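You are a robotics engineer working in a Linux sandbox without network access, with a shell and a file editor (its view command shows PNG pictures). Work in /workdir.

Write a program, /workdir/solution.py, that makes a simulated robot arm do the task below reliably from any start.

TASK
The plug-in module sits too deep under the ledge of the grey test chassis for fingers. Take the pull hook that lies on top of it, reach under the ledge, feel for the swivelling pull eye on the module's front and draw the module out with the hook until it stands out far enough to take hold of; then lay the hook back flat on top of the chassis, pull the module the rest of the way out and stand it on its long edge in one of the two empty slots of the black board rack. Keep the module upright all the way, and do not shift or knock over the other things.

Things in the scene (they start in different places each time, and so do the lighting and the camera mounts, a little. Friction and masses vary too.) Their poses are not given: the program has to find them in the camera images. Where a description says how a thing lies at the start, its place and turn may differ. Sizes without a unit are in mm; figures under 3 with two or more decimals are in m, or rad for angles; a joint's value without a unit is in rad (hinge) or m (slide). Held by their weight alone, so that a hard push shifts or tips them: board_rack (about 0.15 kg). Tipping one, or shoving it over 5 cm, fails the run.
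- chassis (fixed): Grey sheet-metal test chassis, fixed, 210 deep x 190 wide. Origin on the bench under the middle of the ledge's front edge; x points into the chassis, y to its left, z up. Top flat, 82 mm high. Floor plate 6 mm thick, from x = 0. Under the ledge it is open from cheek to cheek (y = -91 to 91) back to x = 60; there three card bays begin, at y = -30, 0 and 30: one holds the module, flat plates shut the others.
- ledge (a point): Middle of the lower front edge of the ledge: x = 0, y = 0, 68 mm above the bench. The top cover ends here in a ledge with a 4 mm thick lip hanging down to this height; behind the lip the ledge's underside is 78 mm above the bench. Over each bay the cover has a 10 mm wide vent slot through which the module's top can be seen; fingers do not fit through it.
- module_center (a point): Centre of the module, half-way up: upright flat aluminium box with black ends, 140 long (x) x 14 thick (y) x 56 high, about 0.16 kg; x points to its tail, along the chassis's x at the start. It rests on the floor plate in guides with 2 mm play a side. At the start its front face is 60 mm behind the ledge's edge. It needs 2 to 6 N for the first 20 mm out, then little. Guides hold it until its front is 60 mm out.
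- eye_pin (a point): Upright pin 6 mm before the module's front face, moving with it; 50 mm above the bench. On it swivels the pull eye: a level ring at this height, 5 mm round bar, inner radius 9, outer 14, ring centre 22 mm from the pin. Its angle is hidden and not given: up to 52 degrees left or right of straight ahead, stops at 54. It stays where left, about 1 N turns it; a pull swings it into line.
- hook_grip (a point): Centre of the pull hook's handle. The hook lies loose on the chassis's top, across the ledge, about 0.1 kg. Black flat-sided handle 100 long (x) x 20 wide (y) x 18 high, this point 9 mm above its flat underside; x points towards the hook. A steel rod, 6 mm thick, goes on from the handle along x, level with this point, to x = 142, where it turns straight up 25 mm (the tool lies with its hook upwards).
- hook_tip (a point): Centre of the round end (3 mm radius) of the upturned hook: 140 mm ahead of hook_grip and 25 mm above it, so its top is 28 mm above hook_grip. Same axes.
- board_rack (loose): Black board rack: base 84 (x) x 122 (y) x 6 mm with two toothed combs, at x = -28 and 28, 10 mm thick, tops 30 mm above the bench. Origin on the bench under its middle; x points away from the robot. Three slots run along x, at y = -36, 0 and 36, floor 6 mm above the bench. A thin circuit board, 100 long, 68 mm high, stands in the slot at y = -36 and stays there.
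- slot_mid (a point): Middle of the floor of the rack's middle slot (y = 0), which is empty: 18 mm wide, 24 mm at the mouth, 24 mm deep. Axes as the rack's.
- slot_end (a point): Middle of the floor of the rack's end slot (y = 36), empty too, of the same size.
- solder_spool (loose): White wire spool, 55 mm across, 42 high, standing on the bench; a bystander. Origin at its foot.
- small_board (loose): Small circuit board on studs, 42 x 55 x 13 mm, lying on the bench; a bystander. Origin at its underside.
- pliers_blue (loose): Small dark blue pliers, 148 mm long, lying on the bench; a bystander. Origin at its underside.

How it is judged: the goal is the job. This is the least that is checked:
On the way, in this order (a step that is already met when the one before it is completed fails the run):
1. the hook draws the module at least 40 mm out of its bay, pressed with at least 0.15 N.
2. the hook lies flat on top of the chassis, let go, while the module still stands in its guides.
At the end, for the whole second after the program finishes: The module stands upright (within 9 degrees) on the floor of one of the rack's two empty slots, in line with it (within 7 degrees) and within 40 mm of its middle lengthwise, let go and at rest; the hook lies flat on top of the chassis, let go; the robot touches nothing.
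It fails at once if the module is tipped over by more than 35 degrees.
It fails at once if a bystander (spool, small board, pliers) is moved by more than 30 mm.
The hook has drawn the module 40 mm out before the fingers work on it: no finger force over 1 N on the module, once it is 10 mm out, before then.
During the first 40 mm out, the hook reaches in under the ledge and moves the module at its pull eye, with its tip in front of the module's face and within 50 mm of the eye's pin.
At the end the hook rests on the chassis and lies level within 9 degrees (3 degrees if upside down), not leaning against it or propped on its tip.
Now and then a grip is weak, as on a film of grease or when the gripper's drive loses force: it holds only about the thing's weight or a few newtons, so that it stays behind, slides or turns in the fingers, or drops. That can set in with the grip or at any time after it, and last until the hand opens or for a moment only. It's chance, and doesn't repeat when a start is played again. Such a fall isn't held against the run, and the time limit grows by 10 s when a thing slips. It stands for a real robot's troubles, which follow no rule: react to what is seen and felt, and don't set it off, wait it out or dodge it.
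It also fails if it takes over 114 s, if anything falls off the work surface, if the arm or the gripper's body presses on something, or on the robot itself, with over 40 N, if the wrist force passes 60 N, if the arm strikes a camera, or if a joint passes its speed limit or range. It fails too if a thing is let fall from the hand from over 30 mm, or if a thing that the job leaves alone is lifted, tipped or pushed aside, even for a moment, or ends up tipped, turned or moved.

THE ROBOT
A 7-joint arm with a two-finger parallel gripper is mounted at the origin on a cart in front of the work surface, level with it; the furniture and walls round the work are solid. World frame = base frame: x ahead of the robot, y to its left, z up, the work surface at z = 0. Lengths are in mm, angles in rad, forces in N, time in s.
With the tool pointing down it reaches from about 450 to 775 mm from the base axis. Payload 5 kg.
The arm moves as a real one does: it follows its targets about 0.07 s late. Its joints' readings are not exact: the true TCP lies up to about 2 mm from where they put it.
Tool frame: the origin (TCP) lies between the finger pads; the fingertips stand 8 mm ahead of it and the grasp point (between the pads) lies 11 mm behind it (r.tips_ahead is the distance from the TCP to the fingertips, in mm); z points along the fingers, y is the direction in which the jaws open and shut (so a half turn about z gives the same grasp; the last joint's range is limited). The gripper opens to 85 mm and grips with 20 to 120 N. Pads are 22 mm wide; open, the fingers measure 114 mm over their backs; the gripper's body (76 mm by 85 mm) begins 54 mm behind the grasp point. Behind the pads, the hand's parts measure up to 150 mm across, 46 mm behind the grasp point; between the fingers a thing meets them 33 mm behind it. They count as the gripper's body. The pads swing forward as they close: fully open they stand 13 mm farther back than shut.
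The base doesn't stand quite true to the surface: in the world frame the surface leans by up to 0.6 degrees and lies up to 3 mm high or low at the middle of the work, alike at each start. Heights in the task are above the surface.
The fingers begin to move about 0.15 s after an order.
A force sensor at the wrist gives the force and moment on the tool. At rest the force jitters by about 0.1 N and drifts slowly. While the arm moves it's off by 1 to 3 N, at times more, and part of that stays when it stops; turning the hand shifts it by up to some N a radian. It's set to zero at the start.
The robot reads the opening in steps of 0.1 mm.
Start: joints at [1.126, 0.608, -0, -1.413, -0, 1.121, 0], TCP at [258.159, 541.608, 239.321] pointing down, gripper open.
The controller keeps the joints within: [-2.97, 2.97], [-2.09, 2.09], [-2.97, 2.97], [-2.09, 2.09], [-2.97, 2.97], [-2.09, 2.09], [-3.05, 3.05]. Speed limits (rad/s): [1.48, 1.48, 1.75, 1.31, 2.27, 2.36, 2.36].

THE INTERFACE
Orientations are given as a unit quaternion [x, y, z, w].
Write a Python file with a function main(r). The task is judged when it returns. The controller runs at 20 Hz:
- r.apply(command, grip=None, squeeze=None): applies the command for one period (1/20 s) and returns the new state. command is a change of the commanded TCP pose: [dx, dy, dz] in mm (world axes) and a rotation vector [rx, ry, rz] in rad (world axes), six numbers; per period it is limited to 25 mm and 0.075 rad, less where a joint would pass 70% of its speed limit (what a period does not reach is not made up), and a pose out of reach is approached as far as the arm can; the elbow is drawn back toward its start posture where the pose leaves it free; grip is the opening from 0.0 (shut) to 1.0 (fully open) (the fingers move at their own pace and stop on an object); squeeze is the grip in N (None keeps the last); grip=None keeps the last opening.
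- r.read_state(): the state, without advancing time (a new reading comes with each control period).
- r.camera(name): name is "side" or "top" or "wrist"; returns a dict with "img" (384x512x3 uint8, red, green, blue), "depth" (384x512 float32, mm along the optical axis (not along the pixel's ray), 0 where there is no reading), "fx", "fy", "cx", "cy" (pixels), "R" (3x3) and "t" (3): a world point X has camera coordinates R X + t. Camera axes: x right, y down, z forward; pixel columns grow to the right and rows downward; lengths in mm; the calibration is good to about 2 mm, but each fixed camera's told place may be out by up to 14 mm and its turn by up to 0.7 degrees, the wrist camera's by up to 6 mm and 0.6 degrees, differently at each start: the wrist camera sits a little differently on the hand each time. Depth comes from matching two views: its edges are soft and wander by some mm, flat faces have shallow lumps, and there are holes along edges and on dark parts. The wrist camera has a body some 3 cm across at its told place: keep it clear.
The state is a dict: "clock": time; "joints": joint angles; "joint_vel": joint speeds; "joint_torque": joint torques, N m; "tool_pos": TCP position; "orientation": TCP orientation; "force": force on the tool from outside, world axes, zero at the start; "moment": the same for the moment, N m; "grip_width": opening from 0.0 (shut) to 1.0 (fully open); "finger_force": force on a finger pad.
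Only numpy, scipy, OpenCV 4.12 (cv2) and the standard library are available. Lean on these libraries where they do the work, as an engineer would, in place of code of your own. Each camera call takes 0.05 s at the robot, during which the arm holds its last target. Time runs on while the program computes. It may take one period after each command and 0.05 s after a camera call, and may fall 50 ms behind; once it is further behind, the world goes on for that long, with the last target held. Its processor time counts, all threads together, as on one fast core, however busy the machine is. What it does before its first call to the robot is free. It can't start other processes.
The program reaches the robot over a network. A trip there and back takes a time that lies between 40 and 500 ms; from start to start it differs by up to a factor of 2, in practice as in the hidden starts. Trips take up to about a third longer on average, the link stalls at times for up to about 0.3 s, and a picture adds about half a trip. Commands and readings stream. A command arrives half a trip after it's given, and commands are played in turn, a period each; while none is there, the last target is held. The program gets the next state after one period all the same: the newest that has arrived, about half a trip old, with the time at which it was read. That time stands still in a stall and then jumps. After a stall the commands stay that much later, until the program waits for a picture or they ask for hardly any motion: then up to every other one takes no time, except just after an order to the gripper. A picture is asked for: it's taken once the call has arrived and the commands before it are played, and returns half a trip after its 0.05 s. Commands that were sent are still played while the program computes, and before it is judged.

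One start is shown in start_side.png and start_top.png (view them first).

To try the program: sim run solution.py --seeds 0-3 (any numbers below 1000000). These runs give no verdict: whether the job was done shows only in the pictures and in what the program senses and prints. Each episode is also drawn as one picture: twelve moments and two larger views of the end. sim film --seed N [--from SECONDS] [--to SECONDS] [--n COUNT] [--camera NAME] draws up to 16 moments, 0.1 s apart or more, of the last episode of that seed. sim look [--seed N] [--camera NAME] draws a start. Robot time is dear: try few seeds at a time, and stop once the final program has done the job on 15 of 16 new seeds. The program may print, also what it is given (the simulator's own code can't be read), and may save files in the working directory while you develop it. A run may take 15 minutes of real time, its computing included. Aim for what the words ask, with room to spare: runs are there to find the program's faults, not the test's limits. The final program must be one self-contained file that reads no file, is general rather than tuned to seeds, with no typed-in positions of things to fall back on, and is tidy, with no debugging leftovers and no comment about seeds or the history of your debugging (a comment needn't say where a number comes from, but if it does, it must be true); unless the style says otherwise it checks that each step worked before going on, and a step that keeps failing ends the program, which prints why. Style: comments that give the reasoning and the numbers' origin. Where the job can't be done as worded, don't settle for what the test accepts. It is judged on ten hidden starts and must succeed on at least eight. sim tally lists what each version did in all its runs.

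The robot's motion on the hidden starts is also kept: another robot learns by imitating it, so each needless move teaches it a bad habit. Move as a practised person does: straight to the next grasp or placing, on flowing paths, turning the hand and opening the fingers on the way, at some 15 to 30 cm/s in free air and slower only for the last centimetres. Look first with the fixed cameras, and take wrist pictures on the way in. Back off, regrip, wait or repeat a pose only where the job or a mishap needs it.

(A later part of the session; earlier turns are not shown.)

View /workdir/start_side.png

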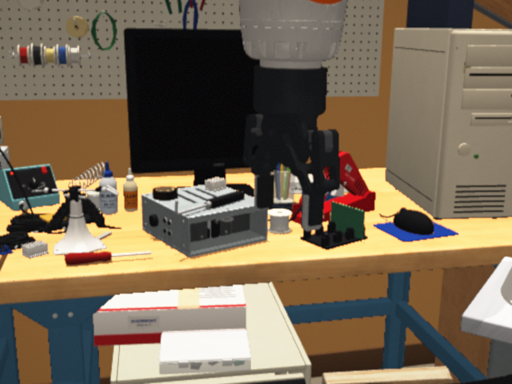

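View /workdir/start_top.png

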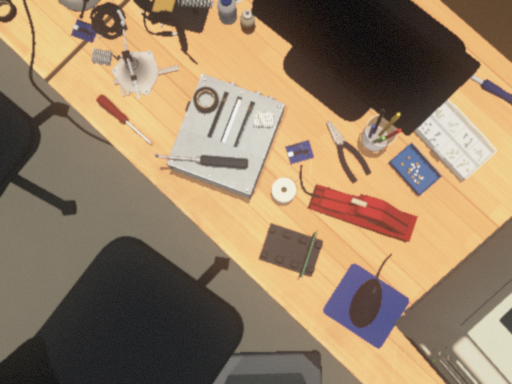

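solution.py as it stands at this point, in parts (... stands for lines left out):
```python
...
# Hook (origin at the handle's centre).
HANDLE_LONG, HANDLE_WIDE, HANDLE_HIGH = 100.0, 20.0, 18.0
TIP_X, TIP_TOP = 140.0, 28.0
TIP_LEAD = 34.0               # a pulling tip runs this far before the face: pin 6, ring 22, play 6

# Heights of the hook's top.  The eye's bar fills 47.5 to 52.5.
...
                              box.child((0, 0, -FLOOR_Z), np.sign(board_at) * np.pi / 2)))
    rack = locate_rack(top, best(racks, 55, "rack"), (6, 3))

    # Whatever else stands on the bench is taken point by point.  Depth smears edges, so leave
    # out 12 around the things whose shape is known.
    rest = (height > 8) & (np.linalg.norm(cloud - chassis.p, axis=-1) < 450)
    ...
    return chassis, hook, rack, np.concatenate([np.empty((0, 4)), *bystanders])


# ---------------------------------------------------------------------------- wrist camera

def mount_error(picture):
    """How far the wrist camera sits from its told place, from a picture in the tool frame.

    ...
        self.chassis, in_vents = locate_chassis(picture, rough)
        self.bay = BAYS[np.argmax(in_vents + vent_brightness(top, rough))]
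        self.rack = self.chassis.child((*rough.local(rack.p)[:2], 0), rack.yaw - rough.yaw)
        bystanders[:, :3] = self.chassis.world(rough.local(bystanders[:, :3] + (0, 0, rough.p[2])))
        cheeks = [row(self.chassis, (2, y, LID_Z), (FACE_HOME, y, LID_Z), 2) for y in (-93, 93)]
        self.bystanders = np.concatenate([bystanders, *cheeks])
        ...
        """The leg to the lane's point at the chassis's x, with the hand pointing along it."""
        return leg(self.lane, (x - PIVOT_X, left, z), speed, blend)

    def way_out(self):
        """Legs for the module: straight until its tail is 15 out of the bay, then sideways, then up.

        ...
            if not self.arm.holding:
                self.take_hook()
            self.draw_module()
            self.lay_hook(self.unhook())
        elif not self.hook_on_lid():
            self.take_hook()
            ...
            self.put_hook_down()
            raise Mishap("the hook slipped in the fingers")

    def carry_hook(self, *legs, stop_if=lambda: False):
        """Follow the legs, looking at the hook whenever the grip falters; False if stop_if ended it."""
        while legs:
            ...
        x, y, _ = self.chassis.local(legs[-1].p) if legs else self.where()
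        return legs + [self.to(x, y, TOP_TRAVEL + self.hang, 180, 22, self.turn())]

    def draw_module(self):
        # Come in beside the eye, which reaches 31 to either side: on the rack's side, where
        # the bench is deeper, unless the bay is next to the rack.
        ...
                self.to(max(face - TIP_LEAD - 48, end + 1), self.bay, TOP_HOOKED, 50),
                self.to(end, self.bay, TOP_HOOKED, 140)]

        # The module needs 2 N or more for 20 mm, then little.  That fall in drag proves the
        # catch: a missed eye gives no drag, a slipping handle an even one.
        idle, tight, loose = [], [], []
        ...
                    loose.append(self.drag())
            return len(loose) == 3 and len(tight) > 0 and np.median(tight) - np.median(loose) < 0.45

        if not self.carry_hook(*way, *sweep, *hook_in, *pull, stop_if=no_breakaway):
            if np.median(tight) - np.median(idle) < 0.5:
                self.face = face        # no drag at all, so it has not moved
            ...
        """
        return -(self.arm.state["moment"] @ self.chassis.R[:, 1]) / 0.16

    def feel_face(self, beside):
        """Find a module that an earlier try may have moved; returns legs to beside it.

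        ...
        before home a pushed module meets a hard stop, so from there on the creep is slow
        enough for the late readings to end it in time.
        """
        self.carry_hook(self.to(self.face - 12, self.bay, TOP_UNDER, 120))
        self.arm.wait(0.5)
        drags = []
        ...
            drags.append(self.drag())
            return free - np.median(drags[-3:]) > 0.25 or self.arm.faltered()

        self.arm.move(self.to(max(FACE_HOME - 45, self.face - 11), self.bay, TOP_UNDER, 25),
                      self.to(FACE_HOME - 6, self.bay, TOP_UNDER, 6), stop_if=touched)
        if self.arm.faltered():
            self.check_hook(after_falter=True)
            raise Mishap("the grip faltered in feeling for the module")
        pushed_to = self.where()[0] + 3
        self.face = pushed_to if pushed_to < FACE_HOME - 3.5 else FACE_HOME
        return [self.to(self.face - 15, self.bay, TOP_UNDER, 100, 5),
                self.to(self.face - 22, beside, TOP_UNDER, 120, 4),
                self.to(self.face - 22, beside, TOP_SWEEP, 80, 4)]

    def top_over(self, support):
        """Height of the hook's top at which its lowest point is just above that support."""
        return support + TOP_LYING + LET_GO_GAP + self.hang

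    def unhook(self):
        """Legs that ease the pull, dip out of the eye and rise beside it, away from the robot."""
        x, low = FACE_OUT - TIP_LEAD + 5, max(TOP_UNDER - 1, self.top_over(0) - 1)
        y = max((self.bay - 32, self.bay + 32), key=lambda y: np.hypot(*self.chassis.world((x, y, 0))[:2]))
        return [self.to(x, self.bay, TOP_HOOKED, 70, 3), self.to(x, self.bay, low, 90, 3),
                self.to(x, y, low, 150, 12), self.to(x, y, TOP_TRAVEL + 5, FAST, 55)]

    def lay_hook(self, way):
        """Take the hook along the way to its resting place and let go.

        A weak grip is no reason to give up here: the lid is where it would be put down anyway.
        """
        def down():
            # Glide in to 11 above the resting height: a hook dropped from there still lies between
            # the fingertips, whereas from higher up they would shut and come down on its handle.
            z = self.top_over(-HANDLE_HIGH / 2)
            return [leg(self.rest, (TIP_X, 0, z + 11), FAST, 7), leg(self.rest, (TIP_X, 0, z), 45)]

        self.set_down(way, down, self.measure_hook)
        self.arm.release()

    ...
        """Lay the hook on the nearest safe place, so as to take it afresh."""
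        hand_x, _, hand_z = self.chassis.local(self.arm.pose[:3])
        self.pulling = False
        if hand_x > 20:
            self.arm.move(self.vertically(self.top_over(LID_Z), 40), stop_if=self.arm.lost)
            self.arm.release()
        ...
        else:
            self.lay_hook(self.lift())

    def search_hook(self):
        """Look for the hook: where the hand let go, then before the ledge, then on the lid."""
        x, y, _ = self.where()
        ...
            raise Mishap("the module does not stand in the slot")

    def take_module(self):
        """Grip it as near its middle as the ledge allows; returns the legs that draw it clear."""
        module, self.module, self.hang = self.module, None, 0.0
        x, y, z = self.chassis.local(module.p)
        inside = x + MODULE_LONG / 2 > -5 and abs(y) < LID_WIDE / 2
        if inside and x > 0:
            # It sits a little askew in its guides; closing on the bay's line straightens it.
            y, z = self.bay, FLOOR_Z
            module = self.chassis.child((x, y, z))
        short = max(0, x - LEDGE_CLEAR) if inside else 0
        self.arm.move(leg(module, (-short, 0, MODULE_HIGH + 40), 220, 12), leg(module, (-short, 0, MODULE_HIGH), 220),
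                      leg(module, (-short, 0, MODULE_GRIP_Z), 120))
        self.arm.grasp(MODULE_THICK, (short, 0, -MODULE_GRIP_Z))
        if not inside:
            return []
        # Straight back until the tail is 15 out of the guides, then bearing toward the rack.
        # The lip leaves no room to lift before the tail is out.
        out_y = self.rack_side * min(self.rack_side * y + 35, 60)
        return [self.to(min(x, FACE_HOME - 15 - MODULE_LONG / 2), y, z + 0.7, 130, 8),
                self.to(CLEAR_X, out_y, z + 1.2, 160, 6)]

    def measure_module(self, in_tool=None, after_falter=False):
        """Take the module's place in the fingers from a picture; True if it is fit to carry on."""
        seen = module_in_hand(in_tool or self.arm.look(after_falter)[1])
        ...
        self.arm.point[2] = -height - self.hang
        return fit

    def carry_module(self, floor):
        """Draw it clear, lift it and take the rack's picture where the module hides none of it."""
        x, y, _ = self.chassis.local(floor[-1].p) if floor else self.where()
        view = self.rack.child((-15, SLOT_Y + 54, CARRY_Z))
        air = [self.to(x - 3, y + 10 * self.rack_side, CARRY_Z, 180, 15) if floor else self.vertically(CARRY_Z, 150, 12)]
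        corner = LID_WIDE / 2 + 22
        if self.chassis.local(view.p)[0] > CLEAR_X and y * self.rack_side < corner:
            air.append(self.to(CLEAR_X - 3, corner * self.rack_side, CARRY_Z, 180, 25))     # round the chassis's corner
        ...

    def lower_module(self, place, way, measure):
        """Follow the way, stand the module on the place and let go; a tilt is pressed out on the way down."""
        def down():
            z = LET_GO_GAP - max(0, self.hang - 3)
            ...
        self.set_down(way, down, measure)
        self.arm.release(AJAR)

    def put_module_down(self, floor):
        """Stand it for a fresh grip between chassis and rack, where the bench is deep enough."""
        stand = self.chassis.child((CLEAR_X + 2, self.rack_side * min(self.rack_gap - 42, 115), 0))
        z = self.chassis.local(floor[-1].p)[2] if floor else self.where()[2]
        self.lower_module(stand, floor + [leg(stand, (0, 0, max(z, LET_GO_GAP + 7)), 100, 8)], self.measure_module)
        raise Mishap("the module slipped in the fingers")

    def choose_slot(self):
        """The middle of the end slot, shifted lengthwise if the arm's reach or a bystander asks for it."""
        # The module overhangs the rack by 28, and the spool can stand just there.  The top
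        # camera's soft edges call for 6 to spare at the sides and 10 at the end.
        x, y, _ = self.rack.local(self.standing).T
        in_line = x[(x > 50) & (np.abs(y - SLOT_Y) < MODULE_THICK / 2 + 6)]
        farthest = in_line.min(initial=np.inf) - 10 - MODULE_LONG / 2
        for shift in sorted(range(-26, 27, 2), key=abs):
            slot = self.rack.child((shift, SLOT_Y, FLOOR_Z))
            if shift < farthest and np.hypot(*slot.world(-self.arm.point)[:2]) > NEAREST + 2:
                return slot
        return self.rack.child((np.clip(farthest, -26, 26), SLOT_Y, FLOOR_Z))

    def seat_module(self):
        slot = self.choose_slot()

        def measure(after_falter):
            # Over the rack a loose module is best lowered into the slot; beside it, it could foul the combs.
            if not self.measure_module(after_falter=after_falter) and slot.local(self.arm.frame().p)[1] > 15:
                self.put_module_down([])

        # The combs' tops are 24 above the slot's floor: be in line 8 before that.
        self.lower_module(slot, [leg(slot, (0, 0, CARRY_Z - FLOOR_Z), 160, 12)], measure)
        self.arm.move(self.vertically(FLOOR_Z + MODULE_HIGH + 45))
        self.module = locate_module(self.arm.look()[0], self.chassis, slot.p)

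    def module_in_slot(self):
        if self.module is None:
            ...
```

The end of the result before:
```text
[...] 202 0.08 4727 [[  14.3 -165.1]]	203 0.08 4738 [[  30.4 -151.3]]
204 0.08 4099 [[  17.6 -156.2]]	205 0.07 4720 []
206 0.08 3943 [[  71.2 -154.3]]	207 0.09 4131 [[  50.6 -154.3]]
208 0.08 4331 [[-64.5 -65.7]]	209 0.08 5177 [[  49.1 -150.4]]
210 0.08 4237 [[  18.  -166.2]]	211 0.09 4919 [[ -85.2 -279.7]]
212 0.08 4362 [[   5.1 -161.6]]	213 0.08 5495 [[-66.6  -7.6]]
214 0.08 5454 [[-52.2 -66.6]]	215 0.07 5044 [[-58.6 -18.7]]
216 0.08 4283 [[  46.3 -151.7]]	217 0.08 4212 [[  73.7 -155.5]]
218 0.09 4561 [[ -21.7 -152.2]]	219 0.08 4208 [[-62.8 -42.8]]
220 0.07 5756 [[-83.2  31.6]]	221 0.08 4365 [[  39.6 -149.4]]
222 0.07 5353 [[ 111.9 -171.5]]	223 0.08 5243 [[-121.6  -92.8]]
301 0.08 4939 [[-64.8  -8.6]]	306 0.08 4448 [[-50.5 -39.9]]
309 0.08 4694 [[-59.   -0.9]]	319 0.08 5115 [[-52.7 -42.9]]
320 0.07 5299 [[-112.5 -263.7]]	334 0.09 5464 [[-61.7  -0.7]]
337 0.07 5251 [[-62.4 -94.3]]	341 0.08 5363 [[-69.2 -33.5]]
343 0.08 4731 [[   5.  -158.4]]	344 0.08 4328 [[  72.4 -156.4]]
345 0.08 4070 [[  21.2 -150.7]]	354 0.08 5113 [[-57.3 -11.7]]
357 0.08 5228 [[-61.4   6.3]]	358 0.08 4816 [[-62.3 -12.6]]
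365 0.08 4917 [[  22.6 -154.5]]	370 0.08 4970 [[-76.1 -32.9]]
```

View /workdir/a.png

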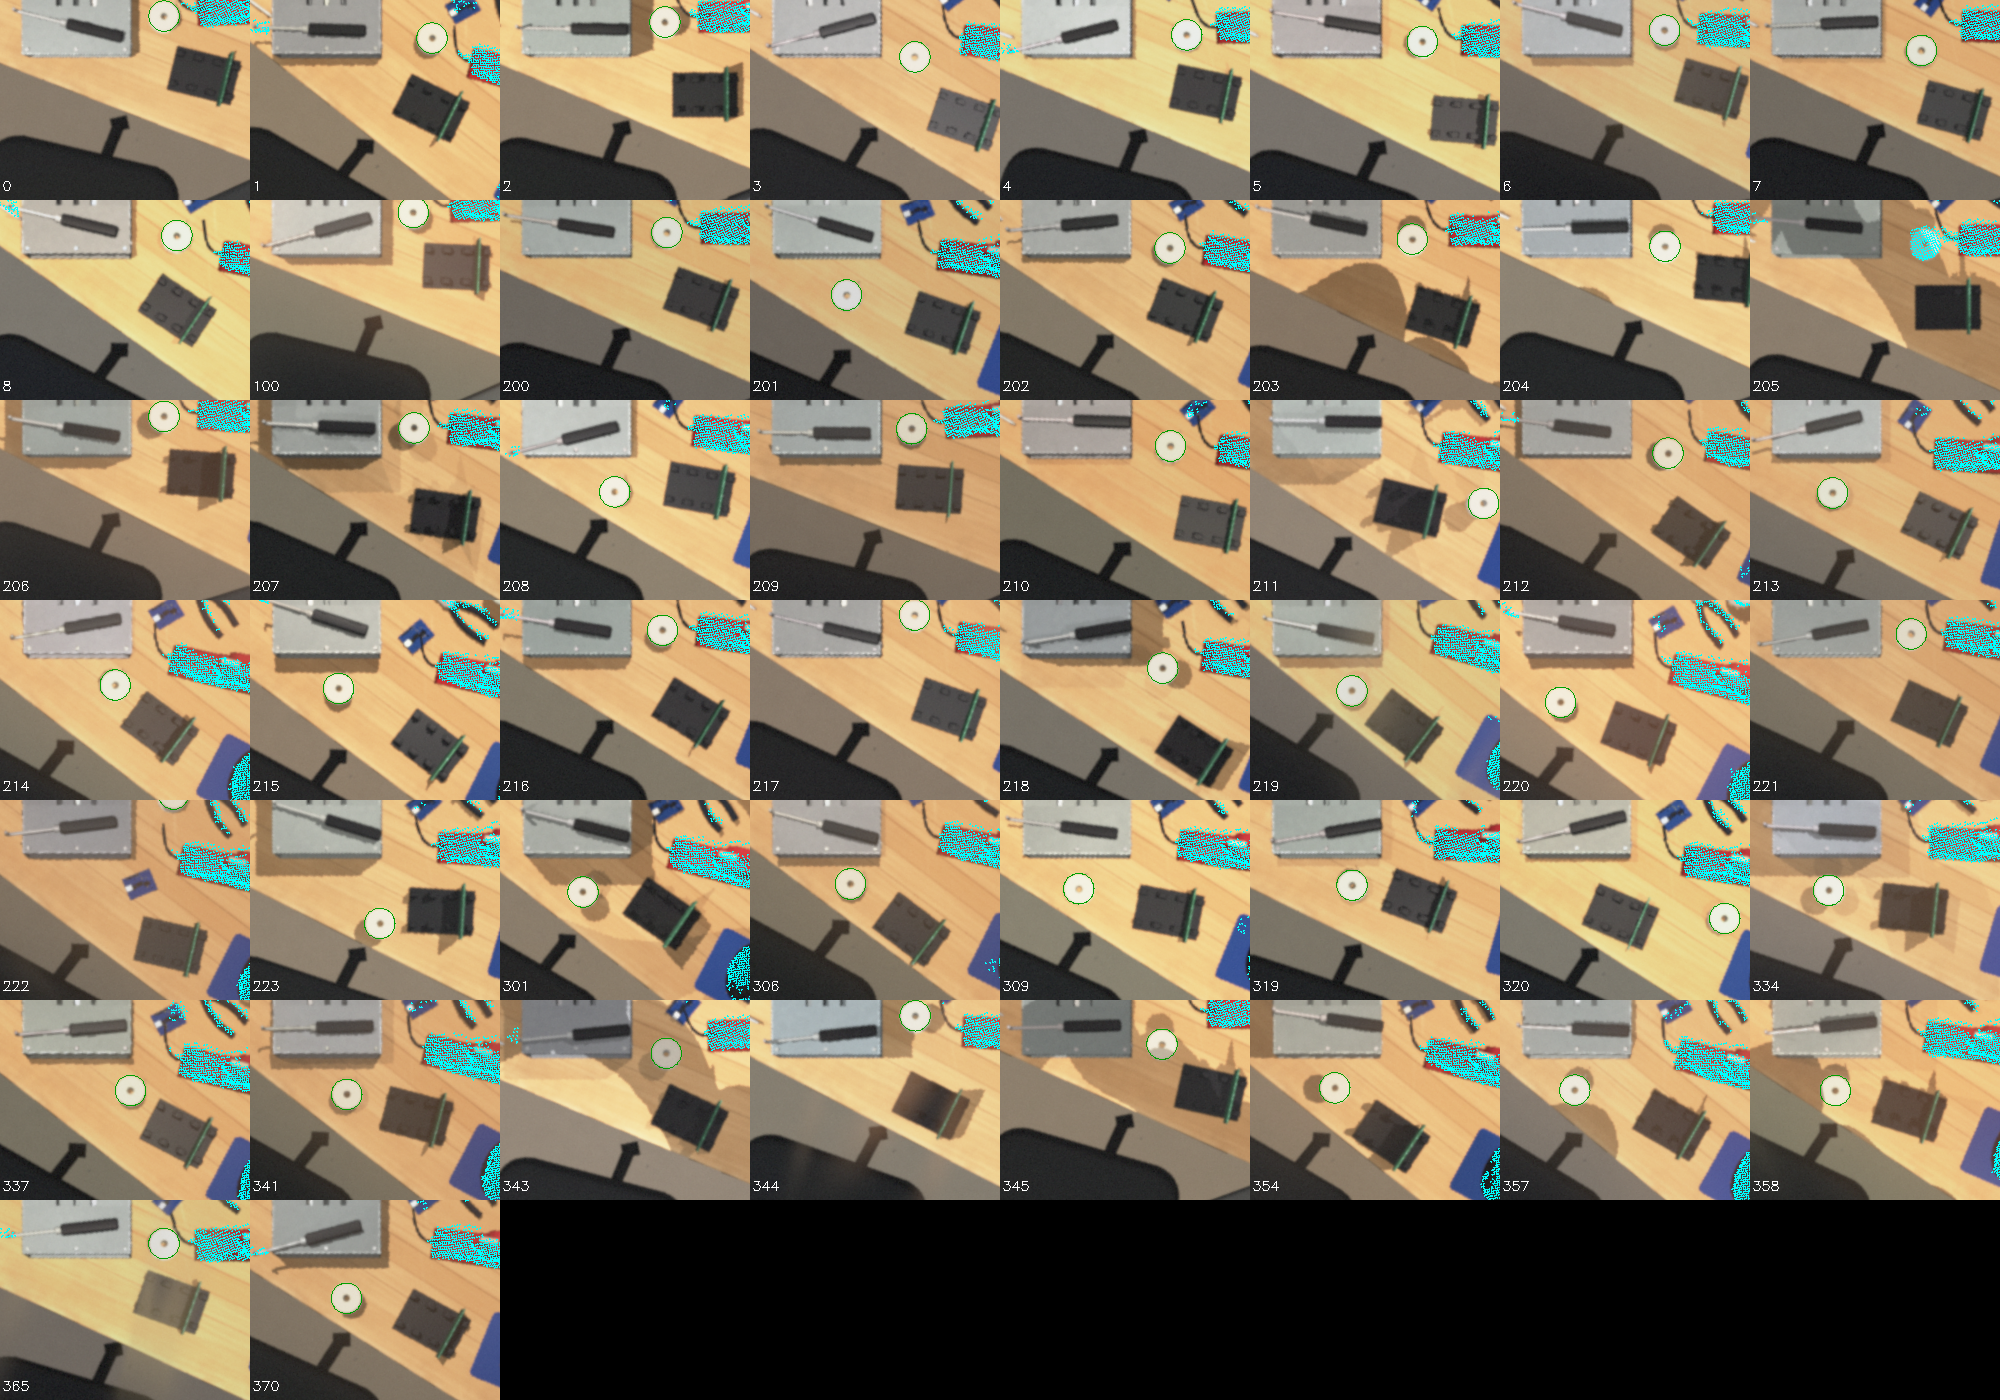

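```bash
cd /workdir && python3 - <<'E'
s=open('solution.py').read()
def rep(a,b,n=1):
    global s
    assert s.count(a)==n,(a,s.count(a)); s=s.replace(a,b)
def span(a,b,new):
    global s
    i=s.index(a); j=s.index(b,i); s=s[:i]+new+s[j:]

span("    # Whatever else stands on the bench","\n\n# ---------------------------------------------------------------------------- wrist camera",'''    # Whatever else stands within 350 of the ledge is a bystander.  The small board and the pliers
    # are too low for the depth, but blue.  Depth smears edges, so leave out 12 around known things.
    other = ((height > 8) | (height > -6) & (grey > 0.08)) & (np.linalg.norm(cloud - chassis.p, axis=-1) < 350)
    for thing, middle, half_size in ((chassis, LID_DEEP / 2, (LID_DEEP / 2, LID_WIDE / 2)),
                                     (rack, 0, (42, 61)), (hook, TIP_X - 30, (35, 10))):
        other[other] = (np.abs(thing.local(cloud[other])[:, :2] - (middle, 0)) - half_size > 12).any(1)
    bystanders = [np.empty((0, 4))]
    for pixels in blobs(other, 3):
        pixels = pixels[at_pixels(other, pixels)]
        heights = at_pixels(height, pixels)
        tall = np.percentile(heights, 75)
        box, length, width = bounding_box(top.on_plane(pixels, bench_under(pixels) + tall))
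        if abs(tall - SPOOL_HIGH) < 8 and 40 < width and length < 85:
            # The spool can leave mere millimetres, so place it by its colour edge.
            spool = box.child((0, 0, -tall))
            for reach in (6, 3):
                spool, agreeing = fit_outline(top, grey, spool, spool_outline(spool.local(top.eye)), reach, 0.06)
            if agreeing >= 24:
                bystanders.append([(*spool.p[:2], chassis.p[2] + SPOOL_HIGH, SPOOL_RADIUS)])
                continue
        points = np.c_[at_pixels(cloud, pixels)[:, :2], chassis.p[2] + np.maximum(heights + 3, 13), 0 * heights]
        bystanders.append(points[(pixels % 2 == 0).all(1)])
    return chassis, hook, rack, np.concatenate(bystanders)
''')
rep("rough.local(bystanders[:, :3] + (0, 0, rough.p[2]))","rough.local(bystanders[:, :3])")

span("    def way_out(self):","    def to(",'''    def way_out(self, x=0.0, z=FLOOR_Z):
        """Legs for the module from x: straight until its tail is 15 out of the bay, then sideways, then up.

        The lip leaves no room to lift before the tail is out.
        """
        return [self.on_lane(min(x, FACE_HOME - 15 - MODULE_LONG / 2), z + 0.7, 130, 8),
                self.on_lane(CLEAR_X, z + 1.2, 160, 6, self.bearing),
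                self.on_lane(CLEAR_X - 3, CARRY_Z, 180, 15, 1.3 * self.bearing)]

''')

rep("self.lay_hook(self.unhook())","self.lay_hook(*self.unhook())")
rep('''    def carry_hook(self''','''    def steer_hook(self, *ways):
        """The first way that is clear, else the least crowded one: its number and its steered legs."""
        parts, obstacles, plans = HOOK_PARTS + finger_parts(self.arm.point, HANDLE_WIDE), self.obstacles(), []
        for number, way in enumerate(ways):
            cost, legs = steer(parts, self.here(), way, obstacles)
            plans.append((cost, number, legs))
            if cost < 1e-6:
                break
        return min(plans)[1:]

    def carry_hook(self''')
span("    def draw_module(self):","        # The module needs 2 N or more",'''    def come_in(self, side):
        """Legs to before the ledge: beside the eye, or below it if the module has first to be felt for."""
        x, way = self.outside(), self.withdraw()
        y, top = (self.lane_y(x), TOP_UNDER) if self.face < FACE_HOME else (self.bay + BESIDE * side, TOP_SWEEP)
        if not way or abs(self.turn()) > 0.8:
            way = [*self.lift(), self.to(x, y, TOP_TRAVEL, FAST, 45)]
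        return [*way, self.to(x, y, top, 220)]

    def catch_and_pull(self, side):
        """Legs that feel for the eye from that side, hook it and draw the module out."""
        face, end = self.face, FACE_OUT - TIP_LEAD
        # The eye's angle is unknown, so feel across its whole swing with the upright.  The
        # stroke slants outward to push square to the swing, and ends 17 (the eye's radius
        # and the rod's) from where the eye's centre is at 45 degrees.  The eye is then
        # between 45 and 52 degrees, short of its stop and known to 2 mm, wherever it was.
        sweep = [self.to(face - 15, self.bay + BESIDE * side, TOP_SWEEP, 150, 8),
                 self.to(face - 27, self.bay + 0.5 * side, TOP_SWEEP, 70, 1)]
        # Dip under the bar and come up through the ring, 22 from the pin at 46 degrees.
        eye_x, eye_y = face - 21.3, self.bay - 15.8 * side
        hook_in = [self.to(face - 28, self.bay + 3 * side, TOP_UNDER, 70, 3),
                   self.to(eye_x, eye_y, TOP_UNDER, 70, 3),
                   self.to(eye_x, eye_y, TOP_HOOKED, 50, 4)]
        # Swing the eye into line and pull, slowly until the late readings can tell how it goes.
        pull = [self.to(face - 31, self.bay - 8 * side, TOP_HOOKED, 50, 8),
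                self.to(face - 40, self.bay, TOP_HOOKED, 50, 8),
                self.on_lane(max(face - TIP_LEAD - 48, end + 1), TOP_HOOKED, 50, 5),
                self.on_lane(end, TOP_HOOKED, 140)]
        return sweep + hook_in + pull

    def draw_module(self):
        # Given the choice, come in on the rack's side, where the bench is deeper, unless the bay is next to the rack.
        usual = -self.rack_side if self.bay * self.rack_side > 0 else self.rack_side
        number, legs = self.steer_hook(*(self.come_in(s) + self.catch_and_pull(s) for s in (usual, -usual)))
        side, self.pulling = (usual, -usual)[number], False
        self.carry_hook(*legs[:len(self.come_in(side))])
        self.check_hook()
        way = self.feel_face(side) if self.face < FACE_HOME else []
        face = self.face

''')
rep("if not self.carry_hook(*way, *sweep, *hook_in, *pull, stop_if=no_breakaway):","if not self.carry_hook(*self.steer_hook(way + self.catch_and_pull(side))[1], stop_if=no_breakaway):")
rep("def feel_face(self, beside):","def feel_face(self, side):")
rep("self.carry_hook(self.to(self.face - 12, self.bay, TOP_UNDER, 120))","""_, (near, *creep) = self.steer_hook([self.on_lane(self.face - 12, TOP_UNDER, 120),
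                                             self.on_lane(max(FACE_HOME - 45, self.face - 11), TOP_UNDER, 25),
                                             self.on_lane(FACE_HOME - 6, TOP_UNDER, 6)])
        self.carry_hook(near)""")
span("        self.arm.move(self.to(max(FACE_HOME - 45","        if self.arm.faltered():","        self.arm.move(*creep, stop_if=touched)\n")
rep("self.face - 22, beside,","self.face - 22, self.bay + BESIDE * side,",2)
rep("TIP_LEAD = 34.0 ","BESIDE = 40.0                 # from the bay's middle; the eye reaches 31 to either side\nTIP_LEAD = 34.0 ")
rep('''    def way_out(self''','''    def lane_y(self, x):
        return self.chassis.local(self.on_lane(x, 0).p)[1]

    def way_out(self''')
span("    def unhook(self):","        def down():",'''    def unhook(self):
        """Two ways to ease the pull, dip out of the eye and rise beside it; first that away from the robot."""
        x, low = FACE_OUT - TIP_LEAD + 5, max(TOP_UNDER - 1, self.top_over(0) - 1)
        ways = [[self.on_lane(x, TOP_HOOKED, 70, 3), self.on_lane(x, low, 90, 3),
                 self.on_lane(x, low, 150, 12, left), self.on_lane(x, TOP_TRAVEL + 5, FAST, 55, left)]
                for left in (-32, 32)]
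        return sorted(ways, key=lambda way: -np.hypot(*way[-1].p[:2]))

    def lay_hook(self, *ways):
        """Take the hook along one of the ways to its resting place and let go.

        A weak grip is no reason to give up here: the lid is where it would be put down anyway.
        """
''')
rep("self.set_down(way, down, self.measure_hook)","self.set_down(self.steer_hook(*ways)[1], down, self.measure_hook)")
span("        if hand_x > 20:","    def search_hook",'''        too_loose_to_lift = self.arm.weak() or self.arm.point[0] > TIP_X + 8
        # The bench ends close before the ledge (45 or more in the top pictures), so to lie
        # there the hook has to slant, tip well inside and handle toward the rack.
        low, slant = max(TOP_UNDER, self.top_over(0)), -0.6 * self.rack_side
        x, y = min(43, self.face - 10), (min(self.rack_gap, 155) - 134) * self.rack_side
        slide = [self.vertically(low, 100, 3), self.to(x, y, low, 150, 3, slant),
                 self.to(x, y, self.top_over(0), 30, 0, slant)]
        free = room(HOOK_PARTS + finger_parts(self.arm.point, OPEN), along(*slide), self.obstacles()).min() > 0
        if hand_x > 20:
            self.arm.move(self.vertically(self.top_over(LID_Z), 40), stop_if=self.arm.lost)
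            self.arm.release()
        elif hand_z < LID_Z and self.face > 45 and too_loose_to_lift and free:
            self.arm.move(*slide, stop_if=self.arm.lost)
            self.arm.release()
        else:
            self.lay_hook(self.lift())

''')

span("        if inside and x > 0:","    def measure_module",'''        if inside and x > 0:
            # It sits a little askew in its guides; closing on the lane's line straightens it.
            z, module = FLOOR_Z, self.lane.child((x - PIVOT_X, 0, FLOOR_Z))
        short, way = (max(0, x - LEDGE_CLEAR), self.way_out(x, z)) if inside else (0, [])
        # Grip it low, which holds better, unless the fingers have to pass over the spool.
        start, slot = leg(module, (0, 0, 0)), leg(self.rack, (0, SLOT_Y, FLOOR_Z))
        poses = np.r_[along(start, start, *way), along(slot, slot)]
        cramped = room(finger_parts((short, 0, -MODULE_GRIP_Z), OPEN), poses, self.bystanders).min() < MARGIN / 2
        grip_z = HIGH_GRIP_Z if cramped else MODULE_GRIP_Z
        self.arm.move(leg(module, (-short, 0, MODULE_HIGH + 40), 220, 12), leg(module, (-short, 0, grip_z + 19), 220),
                      leg(module, (-short, 0, grip_z), 120))
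        self.arm.grasp(MODULE_THICK, (short, 0, -grip_z))
        return way

''')
rep("returns the legs that draw it clear","returns the legs that take it out")
span("    def carry_module(self, floor):","        corner = LID_WIDE",'''    def carry_module(self, way):
        """Draw it clear, lift it and take the rack's picture where the module hides none of it."""
        floor, air = way[:-1], way[-1:] or [self.vertically(CARRY_Z, 150, 12)]
        y = self.chassis.local(air[0].p)[1]
        view = self.rack.child((-15, SLOT_Y + 54, CARRY_Z))
''')
span("    def put_module_down(self, floor):","    def seat_module",'''    def put_module_down(self, floor):
        """Stand it for a fresh grip before the ledge, as far to the rack's side as there is room.

        The bench is deepest on that side.  A loose module may drag its tail, so the way has
        to be clear at the bench's level, and the place for the open fingers as well.
        """
        x, y, z = self.chassis.local((floor[-1] if floor else self.here()).p)
        fingers = finger_parts(self.arm.point, OPEN) + finger_parts((0, 0, -MODULE_GRIP_Z), OPEN)
        obstacles = self.obstacles()

        def cost(stand):
            poses = along(self.to(x, y, 0, turn=self.turn()), leg(stand, (0, 0, 0)))
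            return crowding([MODULE_PART], poses, obstacles).sum() + crowding(fingers, poses[-1:], obstacles).sum()

        offsets = np.arange(115, min(y * self.rack_side, 0) - 5, -5)
        stand = min((self.chassis.child((CLEAR_X + 2, self.rack_side * offset, 0)) for offset in offsets), key=cost)
        self.lower_module(stand, floor + [leg(stand, (0, 0, max(z, LET_GO_GAP + 7)), 100, 8)], self.measure_module)
        raise Mishap("the module slipped in the fingers")

    def choose_slot(self):
        """The middle of the end slot, shifted lengthwise if the arm's reach or a bystander asks for it.

        The module overhangs the rack by 28, and the spool can stand just there.
        """
        shifts = sorted(range(-26, 27, 2), key=abs)
        places = self.rack.world([(shift, SLOT_Y, FLOOR_Z) for shift in shifts])
        hands = places - self.rack.R @ self.arm.point
        cost = crowding([MODULE_PART, *finger_parts(self.arm.point, AJAR)],
                        np.c_[places, np.full(len(places), self.rack.yaw)], self.bystanders)
        cost += (NEAREST + 2 - np.linalg.norm(hands[:, :2], axis=1)).clip(min=0) ** 2 / 4
        return Frame(places[cost.argmin()], self.rack.yaw)

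''')
open('solution.py','w').write(s)
E
cat > t15.py <<'E'
# dry run of all planning on recorded top pictures, with a perfect arm
import sys,time,numpy as np,cv2,keys
import solution as S
cv2.setNumThreads(1); np.set_printoptions(precision=2,suppress=True,linewidth=200)
class A:
    holding=True
    def frame(s,measured=False): return S.Frame(s.pose[:3],s.pose[3]).child(s.point)
    def go(s,legs,parts,obs):
        poses,_=S.trajectory(s.pose,[l._replace(p=S.Frame(l.p,l.yaw).world(-s.point)) for l in legs]); s.pose=poses[-1]
        wp=np.array([[*S.Frame(p[:3],p[3]).world(s.point),p[3]] for p in poses])
        return S.room(parts,wp,obs).min(),len(poses)*.05
for sd,t in keys.tops():
    top=S.Picture(t); c,h,r,b=S.survey(top)
    j=S.Job.__new__(S.Job); a=j.arm=A(); j.chassis=c; j.rack=c.child((*c.local(r.p)[:2],0),r.yaw-c.yaw); j.bay=S.BAYS[np.argmax(S.vent_brightness(top,c))]
    j.rack_side=-1; j.face=60.; j.hang=0
    j.bystanders=np.concatenate([b]+[S.row(c,(2,y,82),(60,y,82),2) for y in (-93,93)]); obs=j.obstacles()
    t0=time.process_time()
    try: j.choose_lane()
    except S.Failure as e: print(sd,e); continue
    t1=time.process_time()
    for gx in np.arange(3,38,2):
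        if np.hypot(*c.world((-226+gx,j.bay,0))[:2])>421: break
    a.point=np.array([140.-gx,0,25.5]); a.pose=np.r_[h.world((gx,0,2.5)),h.yaw]; parts=S.HOOK_PARTS+S.finger_parts(a.point,20)
    us=1 if j.bay<0 else -1
    n,legs=j.steer_hook(*(j.come_in(s)+j.catch_and_pull(s) for s in (us,-us))); side=(us,-us)[n]; t2=time.process_time()
    g1=a.go(legs[:len(j.come_in(side))],parts,obs); l2=j.steer_hook(j.catch_and_pull(side))[1]; g2=a.go(l2,parts,obs); endx=j.where()[0]+34
    n3,l3=j.steer_hook(*j.unhook()); rest=c.child((45,j.bay/2-30,91),np.pi/2); g3=a.go(l3+[S.leg(rest,(140,0,40))],parts,obs)
    a.point=np.array([44.,0,-48]); a.pose=np.r_[j.lane.world((-100,0,54)),j.lane.yaw]
    g4=a.go(j.way_out(18)+[S.leg(j.rack,(-15,90,50))],[S.MODULE_PART]+S.finger_parts(a.point,14),obs)
    sl=j.rack.local(j.choose_slot().p)[0]
    print(sd,'cpu %.2f %.2f'%(t1-t0,t2-t1),'skew %.3f bear %d side %d'%(S.wrap(j.lane.yaw-c.yaw),j.bearing,side),'gaps %.1f %.1f %.1f %.1f'%(g1[0],g2[0],g3[0],g4[0]),'T %.1f face %.0f slot %.0f'%(g1[1]+g2[1]+g3[1],endx,sl),*([np.array([S.wrap(l.yaw-c.yaw) for l in legs[2:3]+l2+l3])] if any(abs(S.wrap(l.yaw-c.yaw))>1e-3 for l in l2+l3) else []))
E
python3 t15.py
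```

```text
0 cpu 0.00 0.02 skew 0.000 bear -35 side 1 gaps 5.3 8.0 8.0 -1.1 T 9.2 face -52 slot 0
1 cpu 0.00 0.01 skew 0.000 bear -35 side -1 gaps 8.0 8.0 8.0 5.6 T 9.3 face -52 slot -0
2 cpu 0.00 0.02 skew 0.000 bear -35 side 1 gaps 1.7 8.0 8.0 8.0 T 9.4 face -52 slot 0
3 cpu 0.00 0.01 skew 0.000 bear -35 side -1 gaps 1.7 8.0 8.0 8.0 T 9.6 face -52 slot 0
4 cpu 0.00 0.01 skew 0.000 bear -35 side -1 gaps 8.0 8.0 8.0 5.1 T 9.6 face -52 slot -10
5 cpu 0.00 0.02 skew 0.000 bear -35 side 1 gaps 1.7 8.0 8.0 8.0 T 9.3 face -52 slot -0
6 cpu 0.00 0.02 skew 0.000 bear -35 side 1 gaps 6.5 8.0 8.0 5.8 T 9.2 face -52 slot -10
7 cpu 0.00 0.02 skew 0.000 bear -35 side -1 gaps 1.7 8.0 8.0 8.0 T 9.4 face -52 slot 0
8 cpu 0.00 0.01 skew 0.000 bear -35 side 1 gaps 8.0 8.0 8.0 4.6 T 9.2 face -52 slot -0
100 cpu 0.00 0.01 skew 0.000 bear -35 side 1 gaps 8.0 8.0 8.0 0.5 T 9.5 face -52 slot 0
200 cpu 0.00 0.01 skew 0.000 bear -35 side 1 gaps 8.0 8.0 8.0 8.0 T 9.3 face -52 slot -0
201 cpu 0.01 0.02 skew -0.070 bear 10 side 1 gaps 7.2 8.0 8.0 8.0 T 9.9 face -52 slot 0 [-0.1  -0.1  -0.2  -0.25 -0.35 -0.35 -0.25 -0.2  -0.22 -0.17 -0.07 -0.07 -0.07 -0.07]
202 cpu 0.00 0.01 skew 0.000 bear -35 side 1 gaps 8.0 8.0 8.0 8.0 T 9.4 face -52 slot -2
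203 cpu 0.00 0.01 skew 0.000 bear -35 side -1 gaps 8.0 8.0 8.0 8.0 T 9.3 face -52 slot 0
204 cpu 0.00 0.02 skew 0.000 bear -35 side -1 gaps 1.7 8.0 8.0 3.2 T 9.4 face -52 slot -0
205 cpu 0.00 0.01 skew 0.000 bear -35 side -1 gaps 8.0 8.0 8.0 8.0 T 9.3 face -52 slot 0
206 cpu 0.00 0.01 skew 0.000 bear -35 side -1 gaps 8.0 8.0 8.0 -3.6 T 9.3 face -52 slot 0
207 cpu 0.00 0.01 skew 0.000 bear -35 side -1 gaps 2.6 8.0 8.0 8.0 T 9.2 face -52 slot 16
208 cpu 0.00 0.01 skew 0.000 bear -35 side 1 gaps 8.0 8.0 8.0 -1.8 T 9.6 face -52 slot -4
209 cpu 0.00 0.01 skew 0.000 bear -35 side -1 gaps 8.0 8.0 8.0 -3.4 T 9.3 face -52 slot -2
210 cpu 0.00 0.01 skew 0.000 bear -35 side -1 gaps 1.7 8.0 8.0 8.0 T 9.4 face -52 slot 0
211 cpu 0.00 0.02 skew 0.000 bear -35 side -1 gaps 1.7 8.0 8.0 8.0 T 9.4 face -52 slot -0
212 cpu 0.00 0.01 skew 0.000 bear -35 side 1 gaps 8.0 8.0 8.0 8.0 T 9.3 face -52 slot 0
213 cpu 0.01 0.02 skew -0.050 bear 10 side 1 gaps 8.0 8.0 8.0 8.0 T 10.1 face -52 slot 0 [-0.05 -0.1  -0.15 -0.2  -0.3  -0.3  -0.25 -0.2  -0.2  -0.15 -0.05 -0.05 -0.05 -0.05]
214 cpu 0.00 0.02 skew 0.000 bear -5 side 1 gaps 8.0 8.0 8.0 8.0 T 9.6 face -52 slot -0 [ 0.   -0.05 -0.05 -0.05 -0.1  -0.1  -0.05 -0.05 -0.05 -0.05  0.    0.    0.    0.  ]
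215 cpu 0.00 0.02 skew 0.000 bear 10 side 1 gaps 8.0 8.0 8.0 8.0 T 9.4 face -52 slot -0 [ 0.   -0.05 -0.1  -0.1  -0.15 -0.15 -0.1  -0.1  -0.05 -0.05  0.    0.    0.    0.  ]
216 cpu 0.00 0.01 skew 0.000 bear -35 side -1 gaps 8.0 8.0 8.0 8.0 T 9.3 face -52 slot -0
217 cpu 0.00 0.02 skew 0.000 bear -35 side 1 gaps 1.7 8.0 8.0 8.0 T 9.2 face -52 slot -0
218 cpu 0.00 0.02 skew 0.000 bear -35 side -1 gaps 1.7 8.0 8.0 8.0 T 9.5 face -52 slot 4
219 cpu 0.00 0.02 skew 0.000 bear 10 side 1 gaps 8.0 8.0 8.0 8.0 T 9.8 face -46 slot -0 [-0.1  -0.1  -0.2  -0.25 -0.35 -0.35 -0.3  -0.25 -0.2  -0.15  0.    0.    0.    0.  ]
220 cpu 0.00 0.03 skew 0.000 bear 10 side -1 gaps 8.0 -0.6 3.7 8.0 T 10.7 face -52 slot -0 [-0.5  -0.25 -0.05 -0.05  0.1   0.1   0.   -0.05 -0.15 -0.1  -0.1  -0.3  -0.6  -0.45]
221 cpu 0.00 0.01 skew 0.000 bear -35 side -1 gaps 8.0 8.0 8.0 8.0 T 9.5 face -52 slot -0
222 cpu 0.00 0.01 skew 0.000 bear -35 side -1 gaps 8.0 8.0 8.0 8.0 T 9.4 face -52 slot 6
223 cpu 0.00 0.02 skew 0.000 bear -35 side 1 gaps 1.7 8.0 8.0 8.0 T 9.2 face -52 slot 0
301 something on the bench stands 16 mm into the module's only way out, and the job is to shift nothing
306 cpu 0.00 0.02 skew -0.025 bear 10 side 1 gaps 1.7 8.0 8.0 8.0 T 9.8 face -52 slot -0 [-0.1  -0.1  -0.2  -0.25 -0.35 -0.35 -0.25 -0.2  -0.17 -0.12 -0.02 -0.02 -0.02 -0.02]
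309 cpu 0.01 0.02 skew -0.070 bear 25 side 1 gaps 8.0 7.9 8.0 5.6 T 10.0 face -52 slot 0 [-0.1  -0.1  -0.2  -0.25 -0.35 -0.35 -0.3  -0.25 -0.27 -0.22 -0.07 -0.07 -0.07 -0.07]
319 cpu 0.00 0.02 skew 0.000 bear -20 side 1 gaps 1.7 8.0 8.0 -4.3 T 9.6 face -52 slot 0
320 cpu 0.00 0.03 skew 0.000 bear -5 side 1 gaps 1.7 8.0 8.0 8.0 T 9.8 face -52 slot 0 [ 0.   -0.05 -0.05 -0.05 -0.1  -0.1  -0.05 -0.05 -0.05 -0.05  0.    0.    0.    0.  ]
334 cpu 0.01 0.02 skew -0.070 bear 25 side 1 gaps 3.5 8.0 8.0 5.6 T 10.1 face -52 slot 0 [-0.1  -0.1  -0.2  -0.25 -0.35 -0.35 -0.3  -0.25 -0.27 -0.22 -0.07 -0.07 -0.07 -0.07]
337 cpu 0.00 0.02 skew 0.000 bear -35 side 1 gaps 3.0 8.0 8.0 8.0 T 9.5 face -52 slot 0
341 cpu 0.00 0.02 skew 0.000 bear -5 side 1 gaps 8.0 8.0 8.0 8.0 T 9.6 face -52 slot -0 [ 0.   -0.05 -0.05 -0.05 -0.1  -0.1  -0.05 -0.05 -0.05 -0.05  0.    0.    0.    0.  ]
343 cpu 0.00 0.02 skew 0.000 bear -35 side -1 gaps 1.7 8.0 8.0 8.0 T 9.4 face -52 slot 0
344 cpu 0.00 0.02 skew 0.000 bear -35 side -1 gaps 1.7 8.0 8.0 0.8 T 9.4 face -52 slot -0
345 cpu 0.00 0.01 skew 0.000 bear -35 side -1 gaps 8.0 8.0 8.0 4.7 T 9.4 face -52 slot -0
354 something on the bench stands 14 mm into the module's only way out, and the job is to shift nothing
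357 something on the bench stands 19 mm into the module's only way out, and the job is to shift nothing
358 cpu 0.00 0.02 skew 0.000 bear 10 side 1 gaps 2.7 8.0 8.0 8.0 T 10.1 face -52 slot -0 [-0.1  -0.1  -0.2  -0.25 -0.35 -0.35 -0.3  -0.25 -0.2  -0.15  0.    0.    0.    0.  ]
365 cpu 0.00 0.01 skew 0.000 bear -35 side 1 gaps 8.0 8.0 8.0 -0.5 T 9.4 face -52 slot -12
370 cpu 0.00 0.02 skew 0.000 bear -5 side 1 gaps 8.0 8.0 8.0 8.0 T 9.7 face -52 slot -0 [ 0.   -0.05 -0.05 -0.05 -0.1  -0.1  -0.05 -0.05 -0.05 -0.05  0.    0.    0.    0.  ]
```

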